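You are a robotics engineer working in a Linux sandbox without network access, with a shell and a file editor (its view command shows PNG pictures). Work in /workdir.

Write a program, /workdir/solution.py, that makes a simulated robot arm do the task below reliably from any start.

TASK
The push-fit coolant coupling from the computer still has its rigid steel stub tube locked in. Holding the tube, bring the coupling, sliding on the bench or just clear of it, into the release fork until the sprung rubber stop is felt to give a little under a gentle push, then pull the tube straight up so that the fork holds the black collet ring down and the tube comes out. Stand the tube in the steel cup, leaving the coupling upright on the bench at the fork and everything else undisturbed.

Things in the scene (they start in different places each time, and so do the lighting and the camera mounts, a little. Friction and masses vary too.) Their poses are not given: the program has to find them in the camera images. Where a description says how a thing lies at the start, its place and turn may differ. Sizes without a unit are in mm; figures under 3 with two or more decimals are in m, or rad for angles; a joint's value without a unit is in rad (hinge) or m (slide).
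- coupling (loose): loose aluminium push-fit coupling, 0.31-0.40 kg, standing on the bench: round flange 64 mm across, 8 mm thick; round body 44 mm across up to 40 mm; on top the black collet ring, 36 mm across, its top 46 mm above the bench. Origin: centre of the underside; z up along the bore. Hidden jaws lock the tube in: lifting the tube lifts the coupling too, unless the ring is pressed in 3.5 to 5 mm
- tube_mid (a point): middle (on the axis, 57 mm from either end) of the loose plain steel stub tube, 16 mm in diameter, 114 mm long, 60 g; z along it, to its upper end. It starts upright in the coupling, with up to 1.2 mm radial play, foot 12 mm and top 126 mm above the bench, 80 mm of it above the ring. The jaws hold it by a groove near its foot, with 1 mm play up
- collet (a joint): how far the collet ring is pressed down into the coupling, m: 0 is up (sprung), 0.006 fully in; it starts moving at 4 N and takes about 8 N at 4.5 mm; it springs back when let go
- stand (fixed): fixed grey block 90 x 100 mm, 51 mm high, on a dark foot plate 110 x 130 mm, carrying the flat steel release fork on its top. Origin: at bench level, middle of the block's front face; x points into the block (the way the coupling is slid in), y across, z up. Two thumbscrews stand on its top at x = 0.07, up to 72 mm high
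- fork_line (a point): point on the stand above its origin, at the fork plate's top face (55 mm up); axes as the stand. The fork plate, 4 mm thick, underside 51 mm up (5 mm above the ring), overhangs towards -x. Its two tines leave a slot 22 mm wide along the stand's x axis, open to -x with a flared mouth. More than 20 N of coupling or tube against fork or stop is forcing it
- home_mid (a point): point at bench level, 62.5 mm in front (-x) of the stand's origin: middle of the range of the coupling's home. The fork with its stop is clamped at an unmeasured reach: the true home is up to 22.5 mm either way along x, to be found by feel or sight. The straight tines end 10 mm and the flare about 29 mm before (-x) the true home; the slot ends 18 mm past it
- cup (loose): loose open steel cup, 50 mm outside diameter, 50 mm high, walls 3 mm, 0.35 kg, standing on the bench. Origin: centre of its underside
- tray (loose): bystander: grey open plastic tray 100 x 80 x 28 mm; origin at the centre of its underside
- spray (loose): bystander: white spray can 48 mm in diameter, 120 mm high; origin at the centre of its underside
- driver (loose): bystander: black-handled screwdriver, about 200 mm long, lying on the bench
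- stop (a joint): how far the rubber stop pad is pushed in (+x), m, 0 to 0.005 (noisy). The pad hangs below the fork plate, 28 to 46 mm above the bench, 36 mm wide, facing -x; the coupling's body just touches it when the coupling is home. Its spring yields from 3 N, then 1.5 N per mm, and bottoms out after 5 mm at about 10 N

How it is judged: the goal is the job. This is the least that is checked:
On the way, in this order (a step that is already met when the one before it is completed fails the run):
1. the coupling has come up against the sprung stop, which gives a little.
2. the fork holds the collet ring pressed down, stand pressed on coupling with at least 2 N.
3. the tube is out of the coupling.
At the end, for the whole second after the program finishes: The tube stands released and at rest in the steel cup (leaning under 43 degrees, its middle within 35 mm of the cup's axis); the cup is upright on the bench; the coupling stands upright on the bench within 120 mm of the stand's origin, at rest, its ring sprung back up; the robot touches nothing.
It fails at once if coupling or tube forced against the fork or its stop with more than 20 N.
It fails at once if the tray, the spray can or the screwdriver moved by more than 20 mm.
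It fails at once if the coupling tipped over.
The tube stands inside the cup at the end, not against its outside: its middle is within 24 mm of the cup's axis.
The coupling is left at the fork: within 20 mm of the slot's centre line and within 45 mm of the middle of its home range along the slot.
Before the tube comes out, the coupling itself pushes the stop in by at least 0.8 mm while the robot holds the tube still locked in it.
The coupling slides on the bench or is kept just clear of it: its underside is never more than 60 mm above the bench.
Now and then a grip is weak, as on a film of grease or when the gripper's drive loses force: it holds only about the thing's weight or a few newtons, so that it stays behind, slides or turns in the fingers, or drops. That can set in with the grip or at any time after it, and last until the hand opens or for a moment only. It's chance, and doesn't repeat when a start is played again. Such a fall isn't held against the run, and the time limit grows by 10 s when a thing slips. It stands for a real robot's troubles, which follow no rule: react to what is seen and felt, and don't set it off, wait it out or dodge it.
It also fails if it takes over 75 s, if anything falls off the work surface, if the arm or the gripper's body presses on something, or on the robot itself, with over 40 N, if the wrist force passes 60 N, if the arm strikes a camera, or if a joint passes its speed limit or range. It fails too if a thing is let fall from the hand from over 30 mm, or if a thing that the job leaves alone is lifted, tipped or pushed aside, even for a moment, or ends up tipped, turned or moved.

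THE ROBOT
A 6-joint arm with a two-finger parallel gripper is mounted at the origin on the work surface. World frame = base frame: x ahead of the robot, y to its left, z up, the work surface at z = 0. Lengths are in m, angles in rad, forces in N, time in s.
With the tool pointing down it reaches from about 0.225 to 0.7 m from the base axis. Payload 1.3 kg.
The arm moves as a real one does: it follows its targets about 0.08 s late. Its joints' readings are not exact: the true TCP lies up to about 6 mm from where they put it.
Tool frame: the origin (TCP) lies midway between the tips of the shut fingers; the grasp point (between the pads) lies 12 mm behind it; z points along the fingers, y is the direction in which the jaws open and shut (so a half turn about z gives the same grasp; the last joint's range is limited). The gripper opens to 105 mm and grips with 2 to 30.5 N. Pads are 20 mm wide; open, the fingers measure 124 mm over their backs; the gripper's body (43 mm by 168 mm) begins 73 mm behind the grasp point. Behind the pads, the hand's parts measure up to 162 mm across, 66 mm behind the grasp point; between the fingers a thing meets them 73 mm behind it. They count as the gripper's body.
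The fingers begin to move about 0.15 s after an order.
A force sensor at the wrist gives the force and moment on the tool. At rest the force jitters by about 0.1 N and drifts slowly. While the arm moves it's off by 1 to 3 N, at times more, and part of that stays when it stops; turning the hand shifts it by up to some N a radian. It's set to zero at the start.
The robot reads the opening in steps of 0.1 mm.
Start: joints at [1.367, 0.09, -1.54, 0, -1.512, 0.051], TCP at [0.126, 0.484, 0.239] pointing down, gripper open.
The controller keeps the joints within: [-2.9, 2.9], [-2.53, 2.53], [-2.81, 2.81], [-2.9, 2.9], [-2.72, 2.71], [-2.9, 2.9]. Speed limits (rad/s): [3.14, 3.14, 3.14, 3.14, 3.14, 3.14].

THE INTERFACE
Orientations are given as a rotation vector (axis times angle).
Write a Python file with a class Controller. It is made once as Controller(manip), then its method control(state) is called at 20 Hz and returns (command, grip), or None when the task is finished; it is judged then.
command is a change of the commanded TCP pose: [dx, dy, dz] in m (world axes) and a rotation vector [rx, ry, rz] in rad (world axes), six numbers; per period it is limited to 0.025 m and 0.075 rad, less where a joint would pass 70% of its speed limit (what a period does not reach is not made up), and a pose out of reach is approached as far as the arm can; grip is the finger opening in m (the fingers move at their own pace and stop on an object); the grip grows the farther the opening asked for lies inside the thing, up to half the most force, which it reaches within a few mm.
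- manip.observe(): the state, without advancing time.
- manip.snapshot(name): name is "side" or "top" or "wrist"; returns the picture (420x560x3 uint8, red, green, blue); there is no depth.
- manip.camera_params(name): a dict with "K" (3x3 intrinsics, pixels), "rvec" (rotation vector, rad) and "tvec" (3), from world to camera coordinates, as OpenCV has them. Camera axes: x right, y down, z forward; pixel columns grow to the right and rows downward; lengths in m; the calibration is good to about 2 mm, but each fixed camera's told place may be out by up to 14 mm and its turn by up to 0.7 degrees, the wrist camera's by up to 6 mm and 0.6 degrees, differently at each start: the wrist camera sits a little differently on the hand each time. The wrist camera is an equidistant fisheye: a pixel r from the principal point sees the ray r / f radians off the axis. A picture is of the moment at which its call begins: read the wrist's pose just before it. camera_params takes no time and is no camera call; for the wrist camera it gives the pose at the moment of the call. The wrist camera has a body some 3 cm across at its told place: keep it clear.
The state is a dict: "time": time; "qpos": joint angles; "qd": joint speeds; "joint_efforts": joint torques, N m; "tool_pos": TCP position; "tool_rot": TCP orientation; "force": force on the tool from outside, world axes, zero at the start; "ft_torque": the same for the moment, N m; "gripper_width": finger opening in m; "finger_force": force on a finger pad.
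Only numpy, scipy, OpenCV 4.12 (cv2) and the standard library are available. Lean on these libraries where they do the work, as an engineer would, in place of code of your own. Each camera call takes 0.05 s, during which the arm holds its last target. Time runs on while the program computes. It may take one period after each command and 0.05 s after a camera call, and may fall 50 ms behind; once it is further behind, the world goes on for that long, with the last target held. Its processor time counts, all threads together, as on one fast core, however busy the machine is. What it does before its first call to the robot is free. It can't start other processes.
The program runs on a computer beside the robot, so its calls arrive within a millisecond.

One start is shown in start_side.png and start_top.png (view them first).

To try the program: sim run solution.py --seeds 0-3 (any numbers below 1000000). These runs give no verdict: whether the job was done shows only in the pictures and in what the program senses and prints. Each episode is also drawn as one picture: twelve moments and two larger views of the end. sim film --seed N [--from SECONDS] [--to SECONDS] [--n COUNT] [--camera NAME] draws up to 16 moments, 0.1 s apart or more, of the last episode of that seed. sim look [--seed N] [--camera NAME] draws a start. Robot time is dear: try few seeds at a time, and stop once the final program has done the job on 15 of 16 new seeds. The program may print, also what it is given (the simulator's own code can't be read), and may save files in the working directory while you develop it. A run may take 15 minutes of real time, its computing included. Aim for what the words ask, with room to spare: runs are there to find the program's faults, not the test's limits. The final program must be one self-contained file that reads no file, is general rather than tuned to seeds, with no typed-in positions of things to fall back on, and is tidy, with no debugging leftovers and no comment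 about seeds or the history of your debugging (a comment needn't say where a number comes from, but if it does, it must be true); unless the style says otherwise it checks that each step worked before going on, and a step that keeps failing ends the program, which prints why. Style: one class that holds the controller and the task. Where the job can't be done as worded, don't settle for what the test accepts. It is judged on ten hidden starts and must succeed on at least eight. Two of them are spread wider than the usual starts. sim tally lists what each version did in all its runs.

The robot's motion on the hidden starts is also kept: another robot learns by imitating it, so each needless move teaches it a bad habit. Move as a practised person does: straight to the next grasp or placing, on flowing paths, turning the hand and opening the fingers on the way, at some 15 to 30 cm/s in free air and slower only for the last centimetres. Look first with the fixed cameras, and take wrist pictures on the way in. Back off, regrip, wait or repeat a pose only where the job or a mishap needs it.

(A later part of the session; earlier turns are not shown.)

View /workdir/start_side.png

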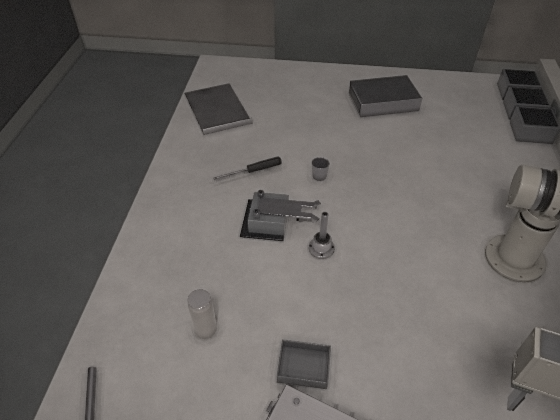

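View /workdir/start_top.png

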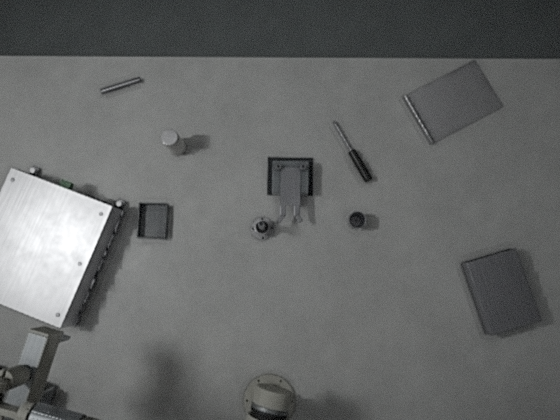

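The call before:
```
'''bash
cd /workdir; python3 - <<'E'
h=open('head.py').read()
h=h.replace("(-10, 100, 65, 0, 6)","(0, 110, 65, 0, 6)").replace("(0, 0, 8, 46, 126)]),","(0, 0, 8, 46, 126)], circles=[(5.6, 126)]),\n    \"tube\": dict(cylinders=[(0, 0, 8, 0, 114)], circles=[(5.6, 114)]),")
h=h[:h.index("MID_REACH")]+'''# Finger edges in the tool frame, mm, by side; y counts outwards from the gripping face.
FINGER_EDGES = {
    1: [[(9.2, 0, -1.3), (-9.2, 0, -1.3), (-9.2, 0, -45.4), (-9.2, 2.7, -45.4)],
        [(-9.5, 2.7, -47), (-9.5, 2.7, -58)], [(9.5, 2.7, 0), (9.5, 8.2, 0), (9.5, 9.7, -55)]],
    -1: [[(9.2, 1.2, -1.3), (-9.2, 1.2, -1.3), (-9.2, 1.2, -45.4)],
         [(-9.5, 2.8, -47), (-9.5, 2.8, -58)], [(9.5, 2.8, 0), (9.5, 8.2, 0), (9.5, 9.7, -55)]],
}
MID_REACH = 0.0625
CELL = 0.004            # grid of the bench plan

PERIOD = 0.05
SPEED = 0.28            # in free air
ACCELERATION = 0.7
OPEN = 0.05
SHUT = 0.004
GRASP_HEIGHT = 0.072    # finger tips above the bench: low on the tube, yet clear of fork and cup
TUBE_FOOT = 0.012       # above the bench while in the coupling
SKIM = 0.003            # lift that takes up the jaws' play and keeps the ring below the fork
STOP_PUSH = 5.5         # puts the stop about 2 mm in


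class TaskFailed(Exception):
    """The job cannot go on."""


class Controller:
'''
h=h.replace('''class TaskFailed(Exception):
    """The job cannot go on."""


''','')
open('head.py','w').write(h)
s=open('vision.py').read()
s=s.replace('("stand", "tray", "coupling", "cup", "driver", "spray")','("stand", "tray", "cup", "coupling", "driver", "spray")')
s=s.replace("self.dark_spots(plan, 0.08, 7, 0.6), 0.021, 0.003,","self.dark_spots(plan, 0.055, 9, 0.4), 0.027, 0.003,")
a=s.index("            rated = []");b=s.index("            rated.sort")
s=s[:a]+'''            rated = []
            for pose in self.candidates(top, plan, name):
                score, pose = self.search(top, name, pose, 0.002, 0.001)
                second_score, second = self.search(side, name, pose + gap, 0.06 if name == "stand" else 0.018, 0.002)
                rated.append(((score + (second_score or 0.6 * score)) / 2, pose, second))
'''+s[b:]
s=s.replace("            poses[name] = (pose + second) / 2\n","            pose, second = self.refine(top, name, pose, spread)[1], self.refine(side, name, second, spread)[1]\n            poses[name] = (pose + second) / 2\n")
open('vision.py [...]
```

View /workdir/m1.png

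```text
0 stand [0.66] tray [0.79, 0.44] cup [0.66, 0.51] coupling [0.55, 0.29] driver [0.67, 0.18] spray [0.38, 0.25] 0.58 [-0.0186  0.0129]
1 stand [0.75] tray [0.78, 0.43] cup [0.84, 0.53] coupling [0.62, 0.29] driver [0.82] spray [0.54, 0.32] 0.57 [ 0.0068 -0.0198]
2 stand [0.73] tray [0.84, 0.49] cup [0.84, 0.52] coupling [0.73, 0.21] driver [0.75, 0.33] spray [0.5, 0.26] 0.56 [0.0001 0.0134]
3 stand [0.66] tray [0.63, 0.42] cup [0.75, 0.53] coupling [0.63, 0.2] driver [0.79] spray [0.65, 0.35] 0.56 [0.0003 0.0077]
4 stand [0.7] tray [0.79, 0.4] cup [0.82, 0.46] coupling [0.56, 0.21] driver [0.8] spray [0.38, 0.32] 0.55 [0.0097 0.0059]
5 stand [0.77] tray [0.83, 0.31] cup [0.84, 0.58] coupling [0.69, 0.26] driver [0.84] spray [0.47, 0.35] 0.55 [0.0009 0.0051]
6 stand [0.73] tray [0.83, 0.37] cup [0.8, 0.54] coupling [0.61, 0.13] driver [0.8] spray [0.39, 0.21] 0.54 [0.0047 0.0126]
7 stand [0.65] tray [0.79, 0.45] cup [0.78, 0.45] coupling [0.62, 0.21] driver [0.81] spray [0.47, 0.33] 0.56 [0.003  0.0089]
8 stand [0.72] tray [0.76, 0.45] cup [0.76, 0.53] coupling [0.58, 0.2] driver [0.76] spray [0.48, 0.4] 0.56 [-0.0098 -0.0094]
9 stand [0.73] tray [0.75, 0.43] cup [0.65, 0.47] coupling [0.57, 0.3] driver [0.73] spray [0.46, 0.29] 0.56 [-0.0149  0.024 ]
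10 stand [0.64] tray [0.74, 0.41] cup [0.77, 0.45] coupling [0.58, 0.27] driver [0.8] spray [0.36, 0.3] 0.55 [0.001  0.0195]
11 stand [0.69] tray [0.8, 0.48] cup [0.77, 0.6] coupling [0.67, 0.19] driver [0.74] spray [0.47, 0.32] 0.56 [ 0.032 -0.005]
13 stand [0.69] tray [0.78, 0.38] cup [0.83, 0.43] coupling [0.56, 0.22] driver [0.71, 0.33] spray [0.51, 0.33] 0.55 [-0.0225 -0.0123]
15 stand [0.72] tray [0.77, 0.4] cup [0.73, 0.66] coupling [0.49, 0.24] driver [0.69] spray [0.51, 0.33] 0.55 [-0.0037  0.0021]
19 stand [0.69] tray [0.79, 0.52] cup [0.74, 0.44] coupling [0.5, 0.26] driver [0.8] spray [0.55, 0.35] 0.55 [ 0.008  -0.0147]
28 stand [0.65] tray [0.73, 0.7] cup [0.78, 0.4] coupling [0.52, 0.27] driver [0.75] spray [0.56, 0.28] 0.57 [ 0.0026 -0.0078]
31 stand [0.67] tray [0.8, 0.36] cup [0.67, 0.57] coupling [0.57, 0.19] driver [0.69] spray [0.5, 0.3] 0.56 [-0.0235 -0.0135]
35 stand [0.71] tray [0.82, 0.4] cup [0.78, 0.61] coupling [0.59, 0.2] driver [0.79, 0.38] spray [0.4, 0.32] 0.56 [-0.0088  0.0111]
44 stand [0.71] tray [0.64, 0.46] cup [0.77, 0.52] coupling [0.59, 0.2] driver [0.72, 0.36] spray [0.59, 0.24] 0.58 [-0.0058 -0.014 ]
50 stand [0.66] tray [0.73, 0.46] cup [0.73, 0.38] coupling [0.51, 0.21] driver [0.79] spray [0.52, 0.33] 0.58 [0.0027 0.0154]
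seed 0: ran (12.98 s, 0.48 s of it while the program computed)
  peaks (forces smoothed over 0.04 s; joint_speed as a share of its limit): {'wrist_N': 14.96, 'joint_speed': 0.34}
  printed:
    stand [0.66] tray [0.79, 0.44] cup [0.66, 0.51] coupling [0.55, 0.29] driver [0.67, 0.18] spray [0.38, 0.25] mount [ 2.4834 -3.3901  1.1259 -5.9929  1.1287  5.3515] 0.747223309698172
    push 6.267061806406648 -0.0009476418732676006 6.7833
    peak 15.52662407603349 0.01217863457876231 7.4833
    The tube stands in the cup.
seed 0 drawn, picture: /workdir/pics/film_22_0.png
2.18 [361.6 218.  215.1] stan 0.59 [617.8  38.2  -2.7  98.   43.8] cup 0.71 [444.7 271.1  -2.7] spra 0.70 [581.7 265.7  -2.7]
2.58 [435.6 135.3 205.6] stan 0.53 [617.5  39.   -2.1 102.   43.2] cup 0.74 [444.5 271.4  -2.2] spra 0.59 [581.7 264.5  -2.2]
2.93 [496.7  67.7 197.6] stan 0.65 [618.8  38.9  -2.9  99.1  43.4] coup 0.63 [517.6  36.7  -2.9]
3.23 [520.1  39.5 160.7] stan 0.65 [618.9  38.8  -3.2  98.8  43.2] coup 0.63 [517.7  36.4  -3.2]
3.58 [518.7  36.9 113.8] stan 0.61 [619.5  38.3  -4.3 102.3  43.1] coup 0.69 [518.   35.7  -4.3]
4.58 [517.7  35.4  68.2] stan 0.60 [622.6  38.3  -4.6 107.9  42.4] coup 0.55 [517.3  36.3  -4.6]
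4.88 [557.7  32.9  68.9] stan 0.66 [622.7  38.2  -4.8 106.7  43.8] coup 0.55 [556.9  33.4  -4.3]
8.68 [525.2 167.6 158.4] cup 0.69 [444.3 271.7  -4.8]
8.93 [483.5 222.7 158.5] cup 0.76 [444.8 271.   -4.8]
9.28 [449.4 268.8 144.4] cup 0.60 [445.3 270.2  -4.8]
11.63 [445.7 269.6 134.4] cup 0.56 [445.4 270.1  -4.8]
3.53 518.9 37.1 119.9 | -1.0 -0.5 -18.5 | F 0.1 0.2 -0.7 | T 0.01 0.01 w 50.1 0.0 grasp/fol
3.58 518.7 36.9 113.8 | -0.8 -0.6 -21.0 | F -0.5 -0.1 0.3 | T 0.01 0.03 w 50.1 0.0 grasp/fol
3.68 517.6 36.7 101.9 | 0.3 -0.5 -14.7 | F -0.9 0.0 0.1 | T 0.01 0.06 w 50.1 0.0 grasp/fol
3.73 518.4 36.7 97.0 | -0.5 -0.6 -15.6 | F -0.2 0.1 0.4 | T 0.01 0.00 w 50.1 0.0 grasp/fol
3.78 518.5 36.5 90.9 | -0.5 -0.5 -15.0 | F -0.3 -0.3 0.5 | T 0.00 0.01 w 50.1 0.0 grasp/fol
3.83 518.2 36.2 84.7 | -0.3 -0.4 -13.2 | F -0.0 -0.1 0.2 | T 0.01 0.02 w 50.1 0.0 grasp/fol
3.88 518.0 36.1 78.8 | -0.0 -0.3 -9.4 | F 0.1 -0.0 -0.3 | T 0.00 0.01 w 50.1 0.0 grasp/fol
3.93 517.7 35.9 73.6 | 0.3 -0.2 -5.9 | F -0.8 0.4 -1.0 | T 0.01 0.02 w 50.1 0.0 grasp/fol
3.98 517.4 35.8 70.0 | 0.6 -0.1 -2.4 | F -0.7 0.2 -0.1 | T 0.00 0.03 w 50.1 0.0 grasp/hol
4.03 517.4 35.7 68.0 | 0.6 0.0 -0.3 | F -0.6 0.3 -0.1 | T 0.01 0.02 w 50.1 0.0 grasp/hol
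4.08 517.6 35.7 67.4 | 0.5 0.0 0.3 | F -0.5 0.1 -0.2 | T 0.01 0.02 w 50.1 0.0 grasp/hol
4.13 517.8 35.7 67.4 | 0.2 0.0 0.2 | F 0.0 0.0 0.0 | T 0.00 0.00 w 50.1 0.0 grasp/hol
4.18 517.8 35.7 67.4 | 0.2 0.0 0.3 | F -0.2 0.2 -0.3 | T 0.01 0.02 w 45.0 0.0 grasp/hol
4.23 517.8 35.7 67.4 | 0.3 0.0 0.3 | F -0.2 0.2 -0.3 | T 0.01 0.02 w 35.9 0.0 grasp/hol
4.28 517.8 35.7 67.4 | 0.2 0.0 0.2 | F -0.1 0.3 -0.3 | T 0.01 0.01 w 25.3 0.0 grasp/hol
4.33 517.8 35.7 67.4 | 0.3 0.0 1.1 | F -0.5 0.3 -0.2 | T 0.00 0.05 w 15.6 15.4 carry_to_
4.38 517.8 35.7 67.4 | 0.3 0.0 2.0 | F -0.1 0.2 -0.3 | T 0.01 0.02 w 15.6 15.2 carry_to_
4.43 517.8 35.7 67.4 | 0.4 -0.0 2.9 | F -0.2 0.3 -0.3 | T 0.01 0.02 w 15.6 15.2 carry_to_
4.48 517.5 35.6 67.4 | 3.3 -0.1 3.0 | F -0.1 0.4 -0.4 | T 0.01 -0.01 w 15.6 15.2 carry_to_
4.53 516.9 35.6 67.4 | 11.0 -0.5 3.0 | F -0.2 0.5 -1.0 | T 0.02 0.02 w 15.6 15.2 carry_to_
4.58 517.7 35.4 68.2 | 22.2 -1.3 2.2 | F -1.3 0.2 -1.0 | T 0.01 0.12 w 15.6 15.2 carry_to_
4.68 525.6 35.0 68.6 | 23.3 -1.5 1.8 | F -1.0 -0.4 -4.5 | T 0.01 0.00 w 15.6 15.2 carry_to_
4.73 531.6 34.4 68.6 | 24.5 -1.3 1.8 | F -2.7 -0.0 -3.6 | T 0.03 0.42 w 15.6 15.3 carry_to_
4.78 541.5 33.8 68.7 | 20.5 -0.9 1.7 | F 0.0 -0.4 -5.1 | T -0.02 -0.10 w 15.6 15.2 carry_to_
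4.83 550.6 33.3 68.9 | 20.0 -0.4 1.5 | F 0.7 -0.0 -5.0 | T -0.01 -0.12 w 15.6 15.2 carry_to_
4.88 557.7 32.9 68.9 | 21.5 0.3 1.5 | F 0.1 -0.4 -4.4 | T -0.01 -0.01 w 15.6 15.2 carry_to_
4.98 569.1 32.7 68.5 | 15.2 0.8 1.9 | F 0.5 0.0 -4.6 | T -0.01 -0.14 w 15.6 15.2 carry_to_
5.03 573.3 32.8 68.4 | 14.3 1.0 2.0 | F -1.3 -0.1 -5.1 | T -0.02 0.22 w 15.6 15.3 carry_to_
5.08 579.4 33.2 68.3 | 10.5 0.9 2.1 | F 0.4 0.0 -5.4 | T -0.01 -0.10 w 15.6 15.2 push_home
5.13 584.3 33.6 68.5 | 7.9 0.8 1.9 | F -0.1 -0.1 -5.4 | T 0.00 -0.11 w 15.6 15.2 push_home
5.18 587.3 33.9 68.6 | 7.0 0.7 1.9 | F -0.1 -0.4 -5.0 | T 0.00 -0.03 w 15.6 15.2 push_home
5.23 589.6 34.1 68.7 | 7.0 0.7 1.7 | F -0.2 -0.2 -4.8 | T -0.00 0.02 w 15.6 15.2 push_home
5.28 591.9 34.3 69.0 | 6.9 0.7 1.4 | F -0.1 -0.1 -5.1 | T -0.01 0.03 w 15.6 15.2 push_home
5.33 594.4 34.6 69.4 | 6.7 0.7 1.1 | F -0.3 0.1 -5.1 | T 0.00 0.02 w 15.6 15.2 push_home
5.38 596.9 34.8 69.8 | 6.4 0.7 0.7 | F -0.3 0.4 -4.7 | T 0.00 0.02 w 15.6 15.2 push_home
5.43 599.4 35.1 70.1 | 6.1 0.7 0.3 | F -0.3 0.1 -4.9 | T -0.01 0.01 w 15.6 15.2 push_home
5.48 601.9 35.3 70.3 | 5.9 0.7 0.1 | F -0.4 -0.1 -4.7 | T -0.00 0.01 w 15.6 15.2 push_home
5.53 604.3 35.6 70.4 | 5.8 0.7 -0.0 | F -0.1 -0.0 -4.7 | T -0.01 0.01 w 15.6 15.2 push_home
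5.58 606.6 35.8 70.5 | 5.4 0.7 -0.1 | F -0.5 0.2 -4.6 | T -0.01 0.01 w 15.6 15.2 push_home
5.63 608.9 36.0 70.5 | 4.7 0.6 -0.1 | F -0.6 0.4 -4.8 | T -0.00 0.01 w 15.6 15.2 push_home
5.68 611.0 36.2 70.6 | 3.8 0.5 -0.1 | F 0.1 0.3 -4.4 | T -0.00 0.01 w 15.6 15.2 push_home
5.73 612.9 36.4 70.6 | 2.9 0.4 -0.1 | F 0.3 -0.1 -4.3 | T -0.00 -0.01 w 15.6 15.2 push_home
5.78 614.3 36.6 70.5 | 2.3 0.4 -0.1 | F -0.0 -0.1 -4.6 | T 0.00 0.00 w 15.6 15.2 push_home
5.83 615.4 36.7 70.5 | 1.8 0.3 -0.1 | F -0.1 0.1 -4.9 | T 0.00 0.00 w 15.6 15.2 push_home
5.88 616.2 36.8 70.5 | 1.4 0.3 -0.1 | F -0.1 0.0 -4.6 | T -0.01 0.00 w 15.6 15.2 push_home
5.93 616.9 36.8 70.5 | 1.3 0.3 -0.1 | F 0.0 0.4 -4.8 | T 0.01 0.01 w 15.6 15.2 push_home
5.98 617.4 36.8 70.6 | 1.2 0.4 -0.1 | F -0.2 0.2 -4.6 | T -0.01 0.02 w 15.6 15.2 push_home
6.03 617.9 36.9 70.6 | 1.3 0.4 -0.2 | F -0.2 0.2 -4.8 | T 0.01 0.02 w 15.6 15.2 push_home
6.08 618.4 36.9 70.6 | 1.3 0.4 -0.2 | F -0.3 0.4 -5.0 | T 0.00 0.01 w 15.6 15.2 push_home
6.13 618.8 36.9 70.6 | 1.4 0.4 -0.2 | F -1.1 0.2 -4.8 | T -0.01 0.17 w 15.6 15.2 push_home
6.18 619.1 37.0 70.5 | 1.6 0.4 -0.1 | F -1.4 0.2 -4.3 | T -0.02 0.25 w 15.6 15.3 push_home
6.23 619.3 37.0 70.5 | 1.8 0.5 -0.1 | F -2.5 -0.0 -3.7 | T -0.04 0.46 w 15.6 15.3 push_home
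6.28 619.6 37.0 70.5 | 2.1 0.5 -0.1 | F -3.8 -0.1 -3.3 | T -0.05 0.68 w 15.6 15.3 push_home
6.33 620.0 37.0 70.5 | 2.1 0.6 -0.1 | F -3.9 -0.2 -2.9 | T -0.06 0.76 w 15.6 15.3 push_home
6.38 620.5 37.0 70.4 | 2.2 0.6 -0.0 | F -4.3 -0.2 -2.8 | T -0.07 0.88 w 15.6 15.3 push_home
6.43 620.9 37.1 70.4 | 2.2 0.6 -0.0 | F -5.1 -0.3 -2.5 | T -0.09 1.00 w 15.6 15.3 push_home
6.48 621.4 37.1 70.4 | 2.3 0.6 0.0 | F -5.6 -0.3 -2.2 | T -0.10 1.13 w 15.6 15.3 push_home
6.53 621.8 37.2 70.4 | 2.3 0.6 0.0 | F -6.1 -0.6 -1.8 | T -0.14 1.22 w 15.6 15.3 push_home
6.58 622.2 37.2 70.3 | 2.5 0.6 0.1 | F -6.5 -0.5 -1.6 | T -0.13 1.31 w 15.6 15.3 push_home
6.63 622.5 37.2 70.3 | 2.1 0.6 0.1 | F -7.0 -0.4 -1.3 | T -0.13 1.40 w 15.6 15.3 push_home
6.68 622.9 37.2 70.3 | 1.8 0.6 0.1 | F -6.9 -0.5 -1.0 | T -0.14 1.49 w 15.6 15.3 push_home
6.73 623.1 37.3 70.3 | 1.6 0.6 0.1 | F -7.3 -0.5 -0.9 | T -0.14 1.52 w 15.6 15.3 push_home
6.78 623.1 37.3 70.3 | 0.8 0.5 1.1 | F -7.5 -0.3 -0.9 | T -0.13 1.53 w 15.6 15.3 pull_tube
6.83 623.0 37.3 70.3 | 0.0 0.4 2.1 | F -7.5 -0.3 -0.8 | T -0.13 1.51 w 15.6 15.3 pull_tube
6.88 622.9 37.2 70.3 | -0.7 0.3 3.1 | F -7.2 -0.3 -0.9 | T -0.13 1.48 w 15.6 15.3 pull_tube
6.93 622.7 37.2 70.3 | -1.1 0.3 4.1 | F -6.8 -0.3 -1.1 | T -0.13 1.41 w 15.6 15.3 pull_tube
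6.98 622.4 37.2 70.6 | -0.8 0.3 4.8 | F -6.4 -0.1 -2.9 | T -0.11 1.33 w 15.6 15.3 pull_tube
7.03 621.8 37.2 70.9 | -0.1 0.3 5.6 | F -5.5 -0.5 -4.6 | T -0.08 1.20 w 15.6 15.3 pull_tube
7.08 621.3 37.1 71.1 | 0.4 0.4 6.3 | F -4.9 -0.1 -6.2 | T -0.07 1.08 w 15.6 15.3 pull_tube
7.13 621.0 37.1 71.3 | 0.7 0.4 7.2 | F -4.6 0.1 -7.5 | T -0.07 0.98 w 15.6 15.3 pull_tube
7.18 620.7 37.1 71.9 | 0.9 0.4 7.5 | F -4.4 0.2 -7.6 | T -0.07 0.93 w 15.6 15.3 pull_tube
7.23 620.6 37.0 73.1 | 1.0 0.5 7.3 | F -3.2 0.3 -10.9 | T -0.08 0.75 w 15.6 15.3 pull_tube
7.28 620.3 37.0 73.6 | 1.3 0.5 7.8 | F -2.1 0.0 -13.6 | T -0.06 0.48 w 15.6 15.3 pull_tube
7.33 620.1 37.0 74.5 | 1.6 0.5 7.9 | F -1.7 -0.1 -14.5 | T -0.05 0.36 w 15.6 15.3 pull_tube
7.38 619.9 37.0 75.7 | 1.8 0.5 7.8 | F -1.2 -0.0 -15.1 | T -0.05 0.25 w 15.6 15.3 pull_tube
7.43 619.7 37.0 76.9 | 2.0 0.5 7.5 | F -0.5 0.4 -15.5 | T -0.01 0.11 w 15.6 15.3 pull_tube
7.48 619.5 36.9 79.6 | 2.1 0.6 7.0 | F -5.3 -0.2 -2.5 | T -0.11 1.13 w 15.6 15.2 stand_in_
7.53 620.6 37.1 83.9 | 1.0 0.4 6.0 | F -5.4 0.7 -1.7 | T 0.03 1.25 w 15.6 15.3 stand_in_
7.58 621.6 37.2 88.0 | 0.1 0.3 7.1 | F -5.4 0.1 -2.3 | T -0.03 1.33 w 15.6 15.3 stand_in_
7.63 621.7 37.2 91.3 | -0.1 0.3 10.8 | F -5.3 0.0 -2.6 | T -0.04 1.23 w 15.6 15.3 stand_in_
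7.68 621.5 37.2 95.2 | 0.2 0.3 15.5 | F -5.7 0.1 -2.7 | T -0.01 1.18 w 15.6 15.3 stand_in_
7.73 621.4 37.3 100.9 | 0.3 0.2 20.1 | F -5.0 0.7 -2.7 | T -0.02 1.10 w 15.6 15.3 stand_in_
7.78 623.4 37.5 109.6 | -2.2 0.7 20.7 | F 0.7 0.8 -1.6 | T 0.01 -0.04 w 15.6 15.2 stand_in_
7.83 624.5 37.6 120.4 | -4.6 2.3 17.2 | F 0.1 0.6 -0.7 | T -0.01 0.01 w 15.6 15.2 stand_in_
7.88 625.1 38.0 131.2 | -7.3 4.6 12.5 | F 0.1 0.4 0.3 | T -0.02 -0.01 w 15.6 15.2 stand_in_
7.93 624.7 39.1 140.5 | -9.7 7.2 7.9 | F 0.1 0.9 0.4 | T -0.02 -0.02 w 15.6 15.2 stand_in_
7.98 622.8 41.3 147.3 | -11.4 9.7 4.6 | F -0.5 -0.5 -0.2 | T -0.03 -0.01 w 15.6 15.2 stand_in_
8.03 620.5 44.6 152.7 | -13.5 12.4 1.5 | F 0.0 -0.6 -0.7 | T -0.03 -0.01 w 15.6 15.2 stand_in_
8.08 617.5 49.0 156.8 | -16.1 15.3 -1.7 | F 0.4 0.1 -0.1 | T -0.03 -0.01 w 15.6 15.2 stand_in_
8.13 613.0 54.5 159.0 | -18.2 18.6 -3.8 | F -0.1 -0.6 -0.5 | T -0.03 -0.01 w 15.6 15.2 stand_in_
8.18 606.9 61.2 159.4 | -19.8 22.0 -4.2 | F 0.1 0.2 -0.6 | T -0.03 -0.02 w 15.6 15.2 stand_in_
8.23 599.8 69.3 159.0 | -21.0 24.9 -3.8 | F -0.0 -0.3 -0.2 | T -0.04 0.00 w 15.6 15.2 stand_in_
8.28 592.3 78.8 158.5 | -21.9 26.5 -3.3 | F 0.6 -0.2 -1.3 | T -0.03 -0.00 w 15.6 15.2 stand_in_
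8.33 584.2 89.4 158.2 | -22.1 27.0 -3.0 | F 0.1 -1.4 -0.4 | T -0.01 0.01 w 15.6 15.2 stand_in_
8.38 575.7 100.5 158.1 | -22.0 26.9 -2.9 | F -0.6 -0.3 -0.2 | T 0.01 0.02 w 15.6 15.2 stand_in_
8.43 567.3 111.7 158.2 | -21.9 26.7 -3.0 | F -0.9 -0.6 -0.8 | T 0.00 0.02 w 15.6 15.2 stand_in_
8.48 558.8 122.9 158.3 | -21.8 26.6 -3.1 | F -0.5 -0.2 -0.1 | T -0.00 0.02 w 15.6 15.2 stand_in_
8.53 550.5 134.1 158.3 | -21.8 26.5 -3.1 | F -0.2 0.7 -1.4 | T 0.01 0.01 w 15.6 15.2 stand_in_
8.58 542.1 145.2 158.4 | -21.7 26.4 -3.2 | F -0.1 0.1 -1.6 | T -0.01 0.01 w 15.6 15.2 stand_in_
8.63 533.7 156.3 158.4 | -25.9 31.9 -3.2 | F 0.2 -1.2 -1.7 | T 0.00 0.02 w 15.6 15.2 stand_in_
8.68 525.2 167.6 158.4 | -30.0 37.2 -3.2 | F 0.7 -1.6 -1.5 | T -0.08 -0.04 w 15.6 15.2 stand_in_
8.78 508.8 189.1 158.6 | -21.9 26.8 -3.4 | F 1.7 -1.2 -0.8 | T -0.10 -0.04 w 15.6 15.2 stand_in_
8.83 501.5 199.1 158.6 | -23.0 27.8 -3.4 | F 0.1 -0.2 -1.6 | T -0.04 -0.02 w 15.6 15.2 stand_in_
8.88 492.4 211.0 158.5 | -24.7 30.2 -3.3 | F -0.5 0.2 -1.4 | T 0.01 0.03 w 15.6 15.2 stand_in_
8.93 483.5 222.7 158.5 | -24.2 29.6 -4.5 | F -1.3 -0.5 -0.5 | T -0.04 -0.01 w 15.6 15.2 stand_in_
9.03 468.7 242.3 158.6 | -13.7 15.8 -7.1 | F 0.1 -1.1 0.6 | T -0.05 -0.02 w 15.6 15.2 stand_in_
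9.08 463.7 249.4 158.0 | -12.1 13.2 -10.1 | F -1.0 -0.3 0.0 | T 0.01 0.02 w 15.6 15.2 stand_in_
9.13 458.6 256.5 156.3 | -9.5 9.6 -13.3 | F -0.3 0.3 0.1 | T 0.04 0.05 w 15.6 15.2 stand_in_
9.18 454.5 261.9 153.2 | -7.4 6.6 -16.5 | F -0.3 0.4 -0.4 | T 0.05 0.03 w 15.6 15.2 stand_in_
9.23 451.4 265.8 149.2 | -5.8 4.7 -24.2 | F -0.6 0.6 -0.9 | T 0.02 0.04 w 15.6 15.2 stand_in_
9.28 449.4 268.8 144.4 | -3.8 1.6 -29.6 | F -0.3 0.1 0.5 | T 0.01 0.05 w 15.6 15.2 stand_in_
9.38 446.2 271.0 129.9 | -0.4 -0.7 -20.5 | F -1.0 -0.2 -0.5 | T -0.02 0.09 w 15.6 15.2 stand_in_
9.43 446.6 271.4 123.2 | -0.8 -1.2 -19.3 | F 0.2 0.6 0.1 | T 0.01 -0.01 w 15.6 15.2 stand_in_
9.48 446.3 271.2 115.7 | -0.4 -1.1 -17.2 | F -0.4 0.1 -0.5 | T 0.01 0.01 w 15.6 15.2 stand_in_
9.53 445.9 270.9 108.8 | -0.0 -0.9 -15.8 | F 0.0 0.2 -1.3 | T -0.01 0.03 w 15.6 15.2 stand_in_
9.58 445.8 270.8 102.6 | 0.1 -0.9 -15.0 | F 0.0 0.1 -0.8 | T 0.00 0.02 w 15.6 15.2 stand_in_
9.63 445.8 270.8 96.8 | 0.2 -0.9 -14.6 | F 0.5 -0.2 -0.6 | T -0.00 0.02 w 15.6 15.2 stand_in_
9.68 445.8 270.8 91.1 | 0.2 -1.0 -14.4 | F 0.2 -0.1 -0.5 | T -0.00 0.01 w 15.6 15.2 stand_in_
9.73 445.8 270.8 85.4 | 0.2 -1.0 -13.7 | F -0.2 0.2 -0.9 | T 0.01 0.01 w 15.6 15.2 stand_in_
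9.78 445.8 270.7 79.8 | 0.2 -0.9 -11.4 | F -0.2 0.2 -0.8 | T -0.01 0.01 w 15.6 15.2 stand_in_
9.83 445.7 270.4 74.5 | 0.3 -0.6 -8.3 | F -0.1 0.4 -0.8 | T 0.01 0.01 w 15.6 15.2 stand_in_
9.88 445.6 270.0 70.0 | 0.5 -0.3 -4.6 | F -0.5 -0.1 -1.3 | T -0.00 0.03 w 15.6 15.2 stand_in_
9.93 445.5 269.8 67.0 | 0.6 -0.0 -2.3 | F -0.6 0.4 -1.4 | T -0.00 0.02 w 15.6 15.2 stand_in_
9.98 445.5 269.7 65.5 | 0.5 0.1 -1.5 | F -0.6 0.2 -1.2 | T -0.00 0.02 w 15.6 15.2 stand_in_
10.03 445.8 269.8 64.9 | 0.2 -0.0 -1.7 | F -0.2 0.4 -1.1 | T 0.00 0.02 w 15.6 15.2 stand_in_
10.08 446.1 270.0 64.6 | -0.1 -0.2 -2.2 | F -0.2 0.4 -0.7 | T 0.01 0.02 w 15.6 15.2 stand_in_
10.13 446.3 270.0 64.2 | -0.3 -0.3 -2.5 | F 0.0 0.3 -0.9 | T 0.01 0.01 w 15.6 15.2 stand_in_
10.18 446.4 270.0 63.5 | -0.3 -0.2 -2.6 | F -0.2 0.3 -0.8 | T 0.01 0.02 w 15.6 15.2 stand_in_
10.23 446.3 270.0 62.7 | -0.3 -0.2 -2.5 | F -0.5 0.3 -0.7 | T -0.00 0.01 w 15.6 15.2 stand_in_
10.28 446.3 269.9 61.9 | -0.2 -0.2 -2.5 | F -0.2 0.0 -0.8 | T -0.01 0.01 w 15.6 15.2 stand_in_
10.33 446.2 269.9 61.1 | -0.2 -0.1 -2.4 | F -0.0 0.1 -0.9 | T -0.00 0.02 w 15.6 15.2 stand_in_
10.38 446.2 269.8 60.3 | -0.1 -0.1 -2.3 | F -0.3 0.1 -0.8 | T 0.00 0.02 w 15.6 15.2 stand_in_
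10.43 446.2 269.8 59.5 | -0.1 -0.1 -2.3 | F -0.1 0.2 -0.7 | T 0.00 0.02 w 15.6 15.2 stand_in_
10.48 446.4 270.0 59.3 | -0.4 -0.2 -1.1 | F -1.0 -0.0 4.2 | T -0.04 0.23 w 15.6 15.3 stand_in_
10.53 446.6 270.2 59.3 | -0.6 -0.4 -1.1 | F -1.0 -0.1 4.7 | T -0.08 0.25 w 15.6 15.3 stand_in_
10.58 446.6 270.2 59.3 | -0.6 -0.4 -1.1 | F -1.2 -0.2 4.7 | T -0.09 0.25 w 15.6 15.3 stand_in_
10.63 446.6 270.2 59.3 | -0.6 -0.4 -1.1 | F -1.2 -0.2 4.8 | T -0.09 0.25 w 15.6 15.3 stand_in_
10.68 446.3 270.0 58.8 | -0.3 -0.2 -0.6 | F -0.2 0.1 -0.2 | T -0.00 0.03 w 20.5 0.0 stand_in_
10.73 446.1 269.8 58.3 | -0.0 -0.0 -0.1 | F -0.3 -0.0 -0.4 | T -0.00 0.02 w 29.6 0.0 stand_in_
10.78 446.0 269.7 58.1 | 0.1 0.1 0.1 | F -0.4 0.0 -0.2 | T 0.00 0.02 w 36.4 0.0 stand_in_
10.83 445.9 269.7 58.0 | 0.1 0.1 0.2 | F -0.3 0.2 -0.1 | T -0.00 0.02 w 38.7 0.0 stand_in_
10.88 445.9 269.7 58.0 | 0.1 0.1 0.2 | F -0.3 0.3 0.1 | T 0.00 0.02 w 39.6 0.0 stand_in_
10.93 445.9 269.7 58.0 | 0.1 0.1 1.8 | F -0.2 0.2 -0.2 | T 0.00 0.02 w 39.9 0.0 stand_in_
10.98 445.9 269.7 58.0 | 0.1 0.1 3.6 | F -0.1 0.3 -0.1 | T 0.00 0.02 w 40.0 0.0 stand_in_
11.03 445.6 269.5 58.0 | 0.4 0.3 7.8 | F -0.1 0.1 0.1 | T 0.01 0.00 w 40.0 0.0 stand_in_
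11.08 444.7 268.8 58.0 | 1.4 0.9 13.7 | F -0.0 0.0 -0.6 | T 0.01 -0.00 w 40.0 0.0 stand_in_
11.13 443.1 267.8 58.8 | 2.9 1.9 20.4 | F -0.5 -0.3 -1.2 | T 0.00 0.03 w 40.0 0.0 stand_in_
11.18 442.3 267.3 62.7 | 3.7 2.5 25.7 | F -0.8 0.3 -1.9 | T -0.00 0.02 w 40.0 0.0 stand_in_
11.23 442.6 267.5 69.9 | 3.4 2.3 28.3 | F -0.6 0.8 -0.9 | T -0.00 0.01 w 40.0 0.0 stand_in_
11.28 443.3 268.0 79.3 | 2.7 1.8 28.7 | F -0.6 0.1 -0.5 | T 0.01 0.00 w 40.0 0.0 stand_in_
11.33 444.0 268.4 89.5 | 2.1 1.3 27.7 | F -0.8 -0.0 -0.5 | T 0.01 0.01 w 40.0 0.0 stand_in_
11.38 444.4 268.7 99.8 | 1.7 1.1 24.9 | F -0.4 -0.2 -0.3 | T 0.01 0.01 w 40.0 0.0 stand_in_
11.43 444.7 268.9 109.6 | 1.3 0.8 21.0 | F -0.0 -0.4 -1.1 | T 0.01 0.01 w 40.0 0.0 stand_in_
11.48 445.1 269.2 118.3 | 1.0 0.6 16.5 | F -0.2 0.2 -0.7 | T 0.01 0.01 w 40.0 0.0 stand_in_
11.53 445.3 269.3 125.4 | 0.7 0.4 11.2 | F -0.4 -0.2 -0.1 | T 0.01 0.01 w 40.0 0.0 stand_in_
11.58 445.5 269.5 130.8 | 0.5 0.3 7.4 | F -0.4 0.3 0.0 | T -0.00 0.02 w 40.0 0.0 stand_in_
11.63 445.7 269.6 134.4 | 0.3 0.1 3.8 | F -0.3 -0.1 0.7 | T 0.01 0.01 w 40.0 0.0
```

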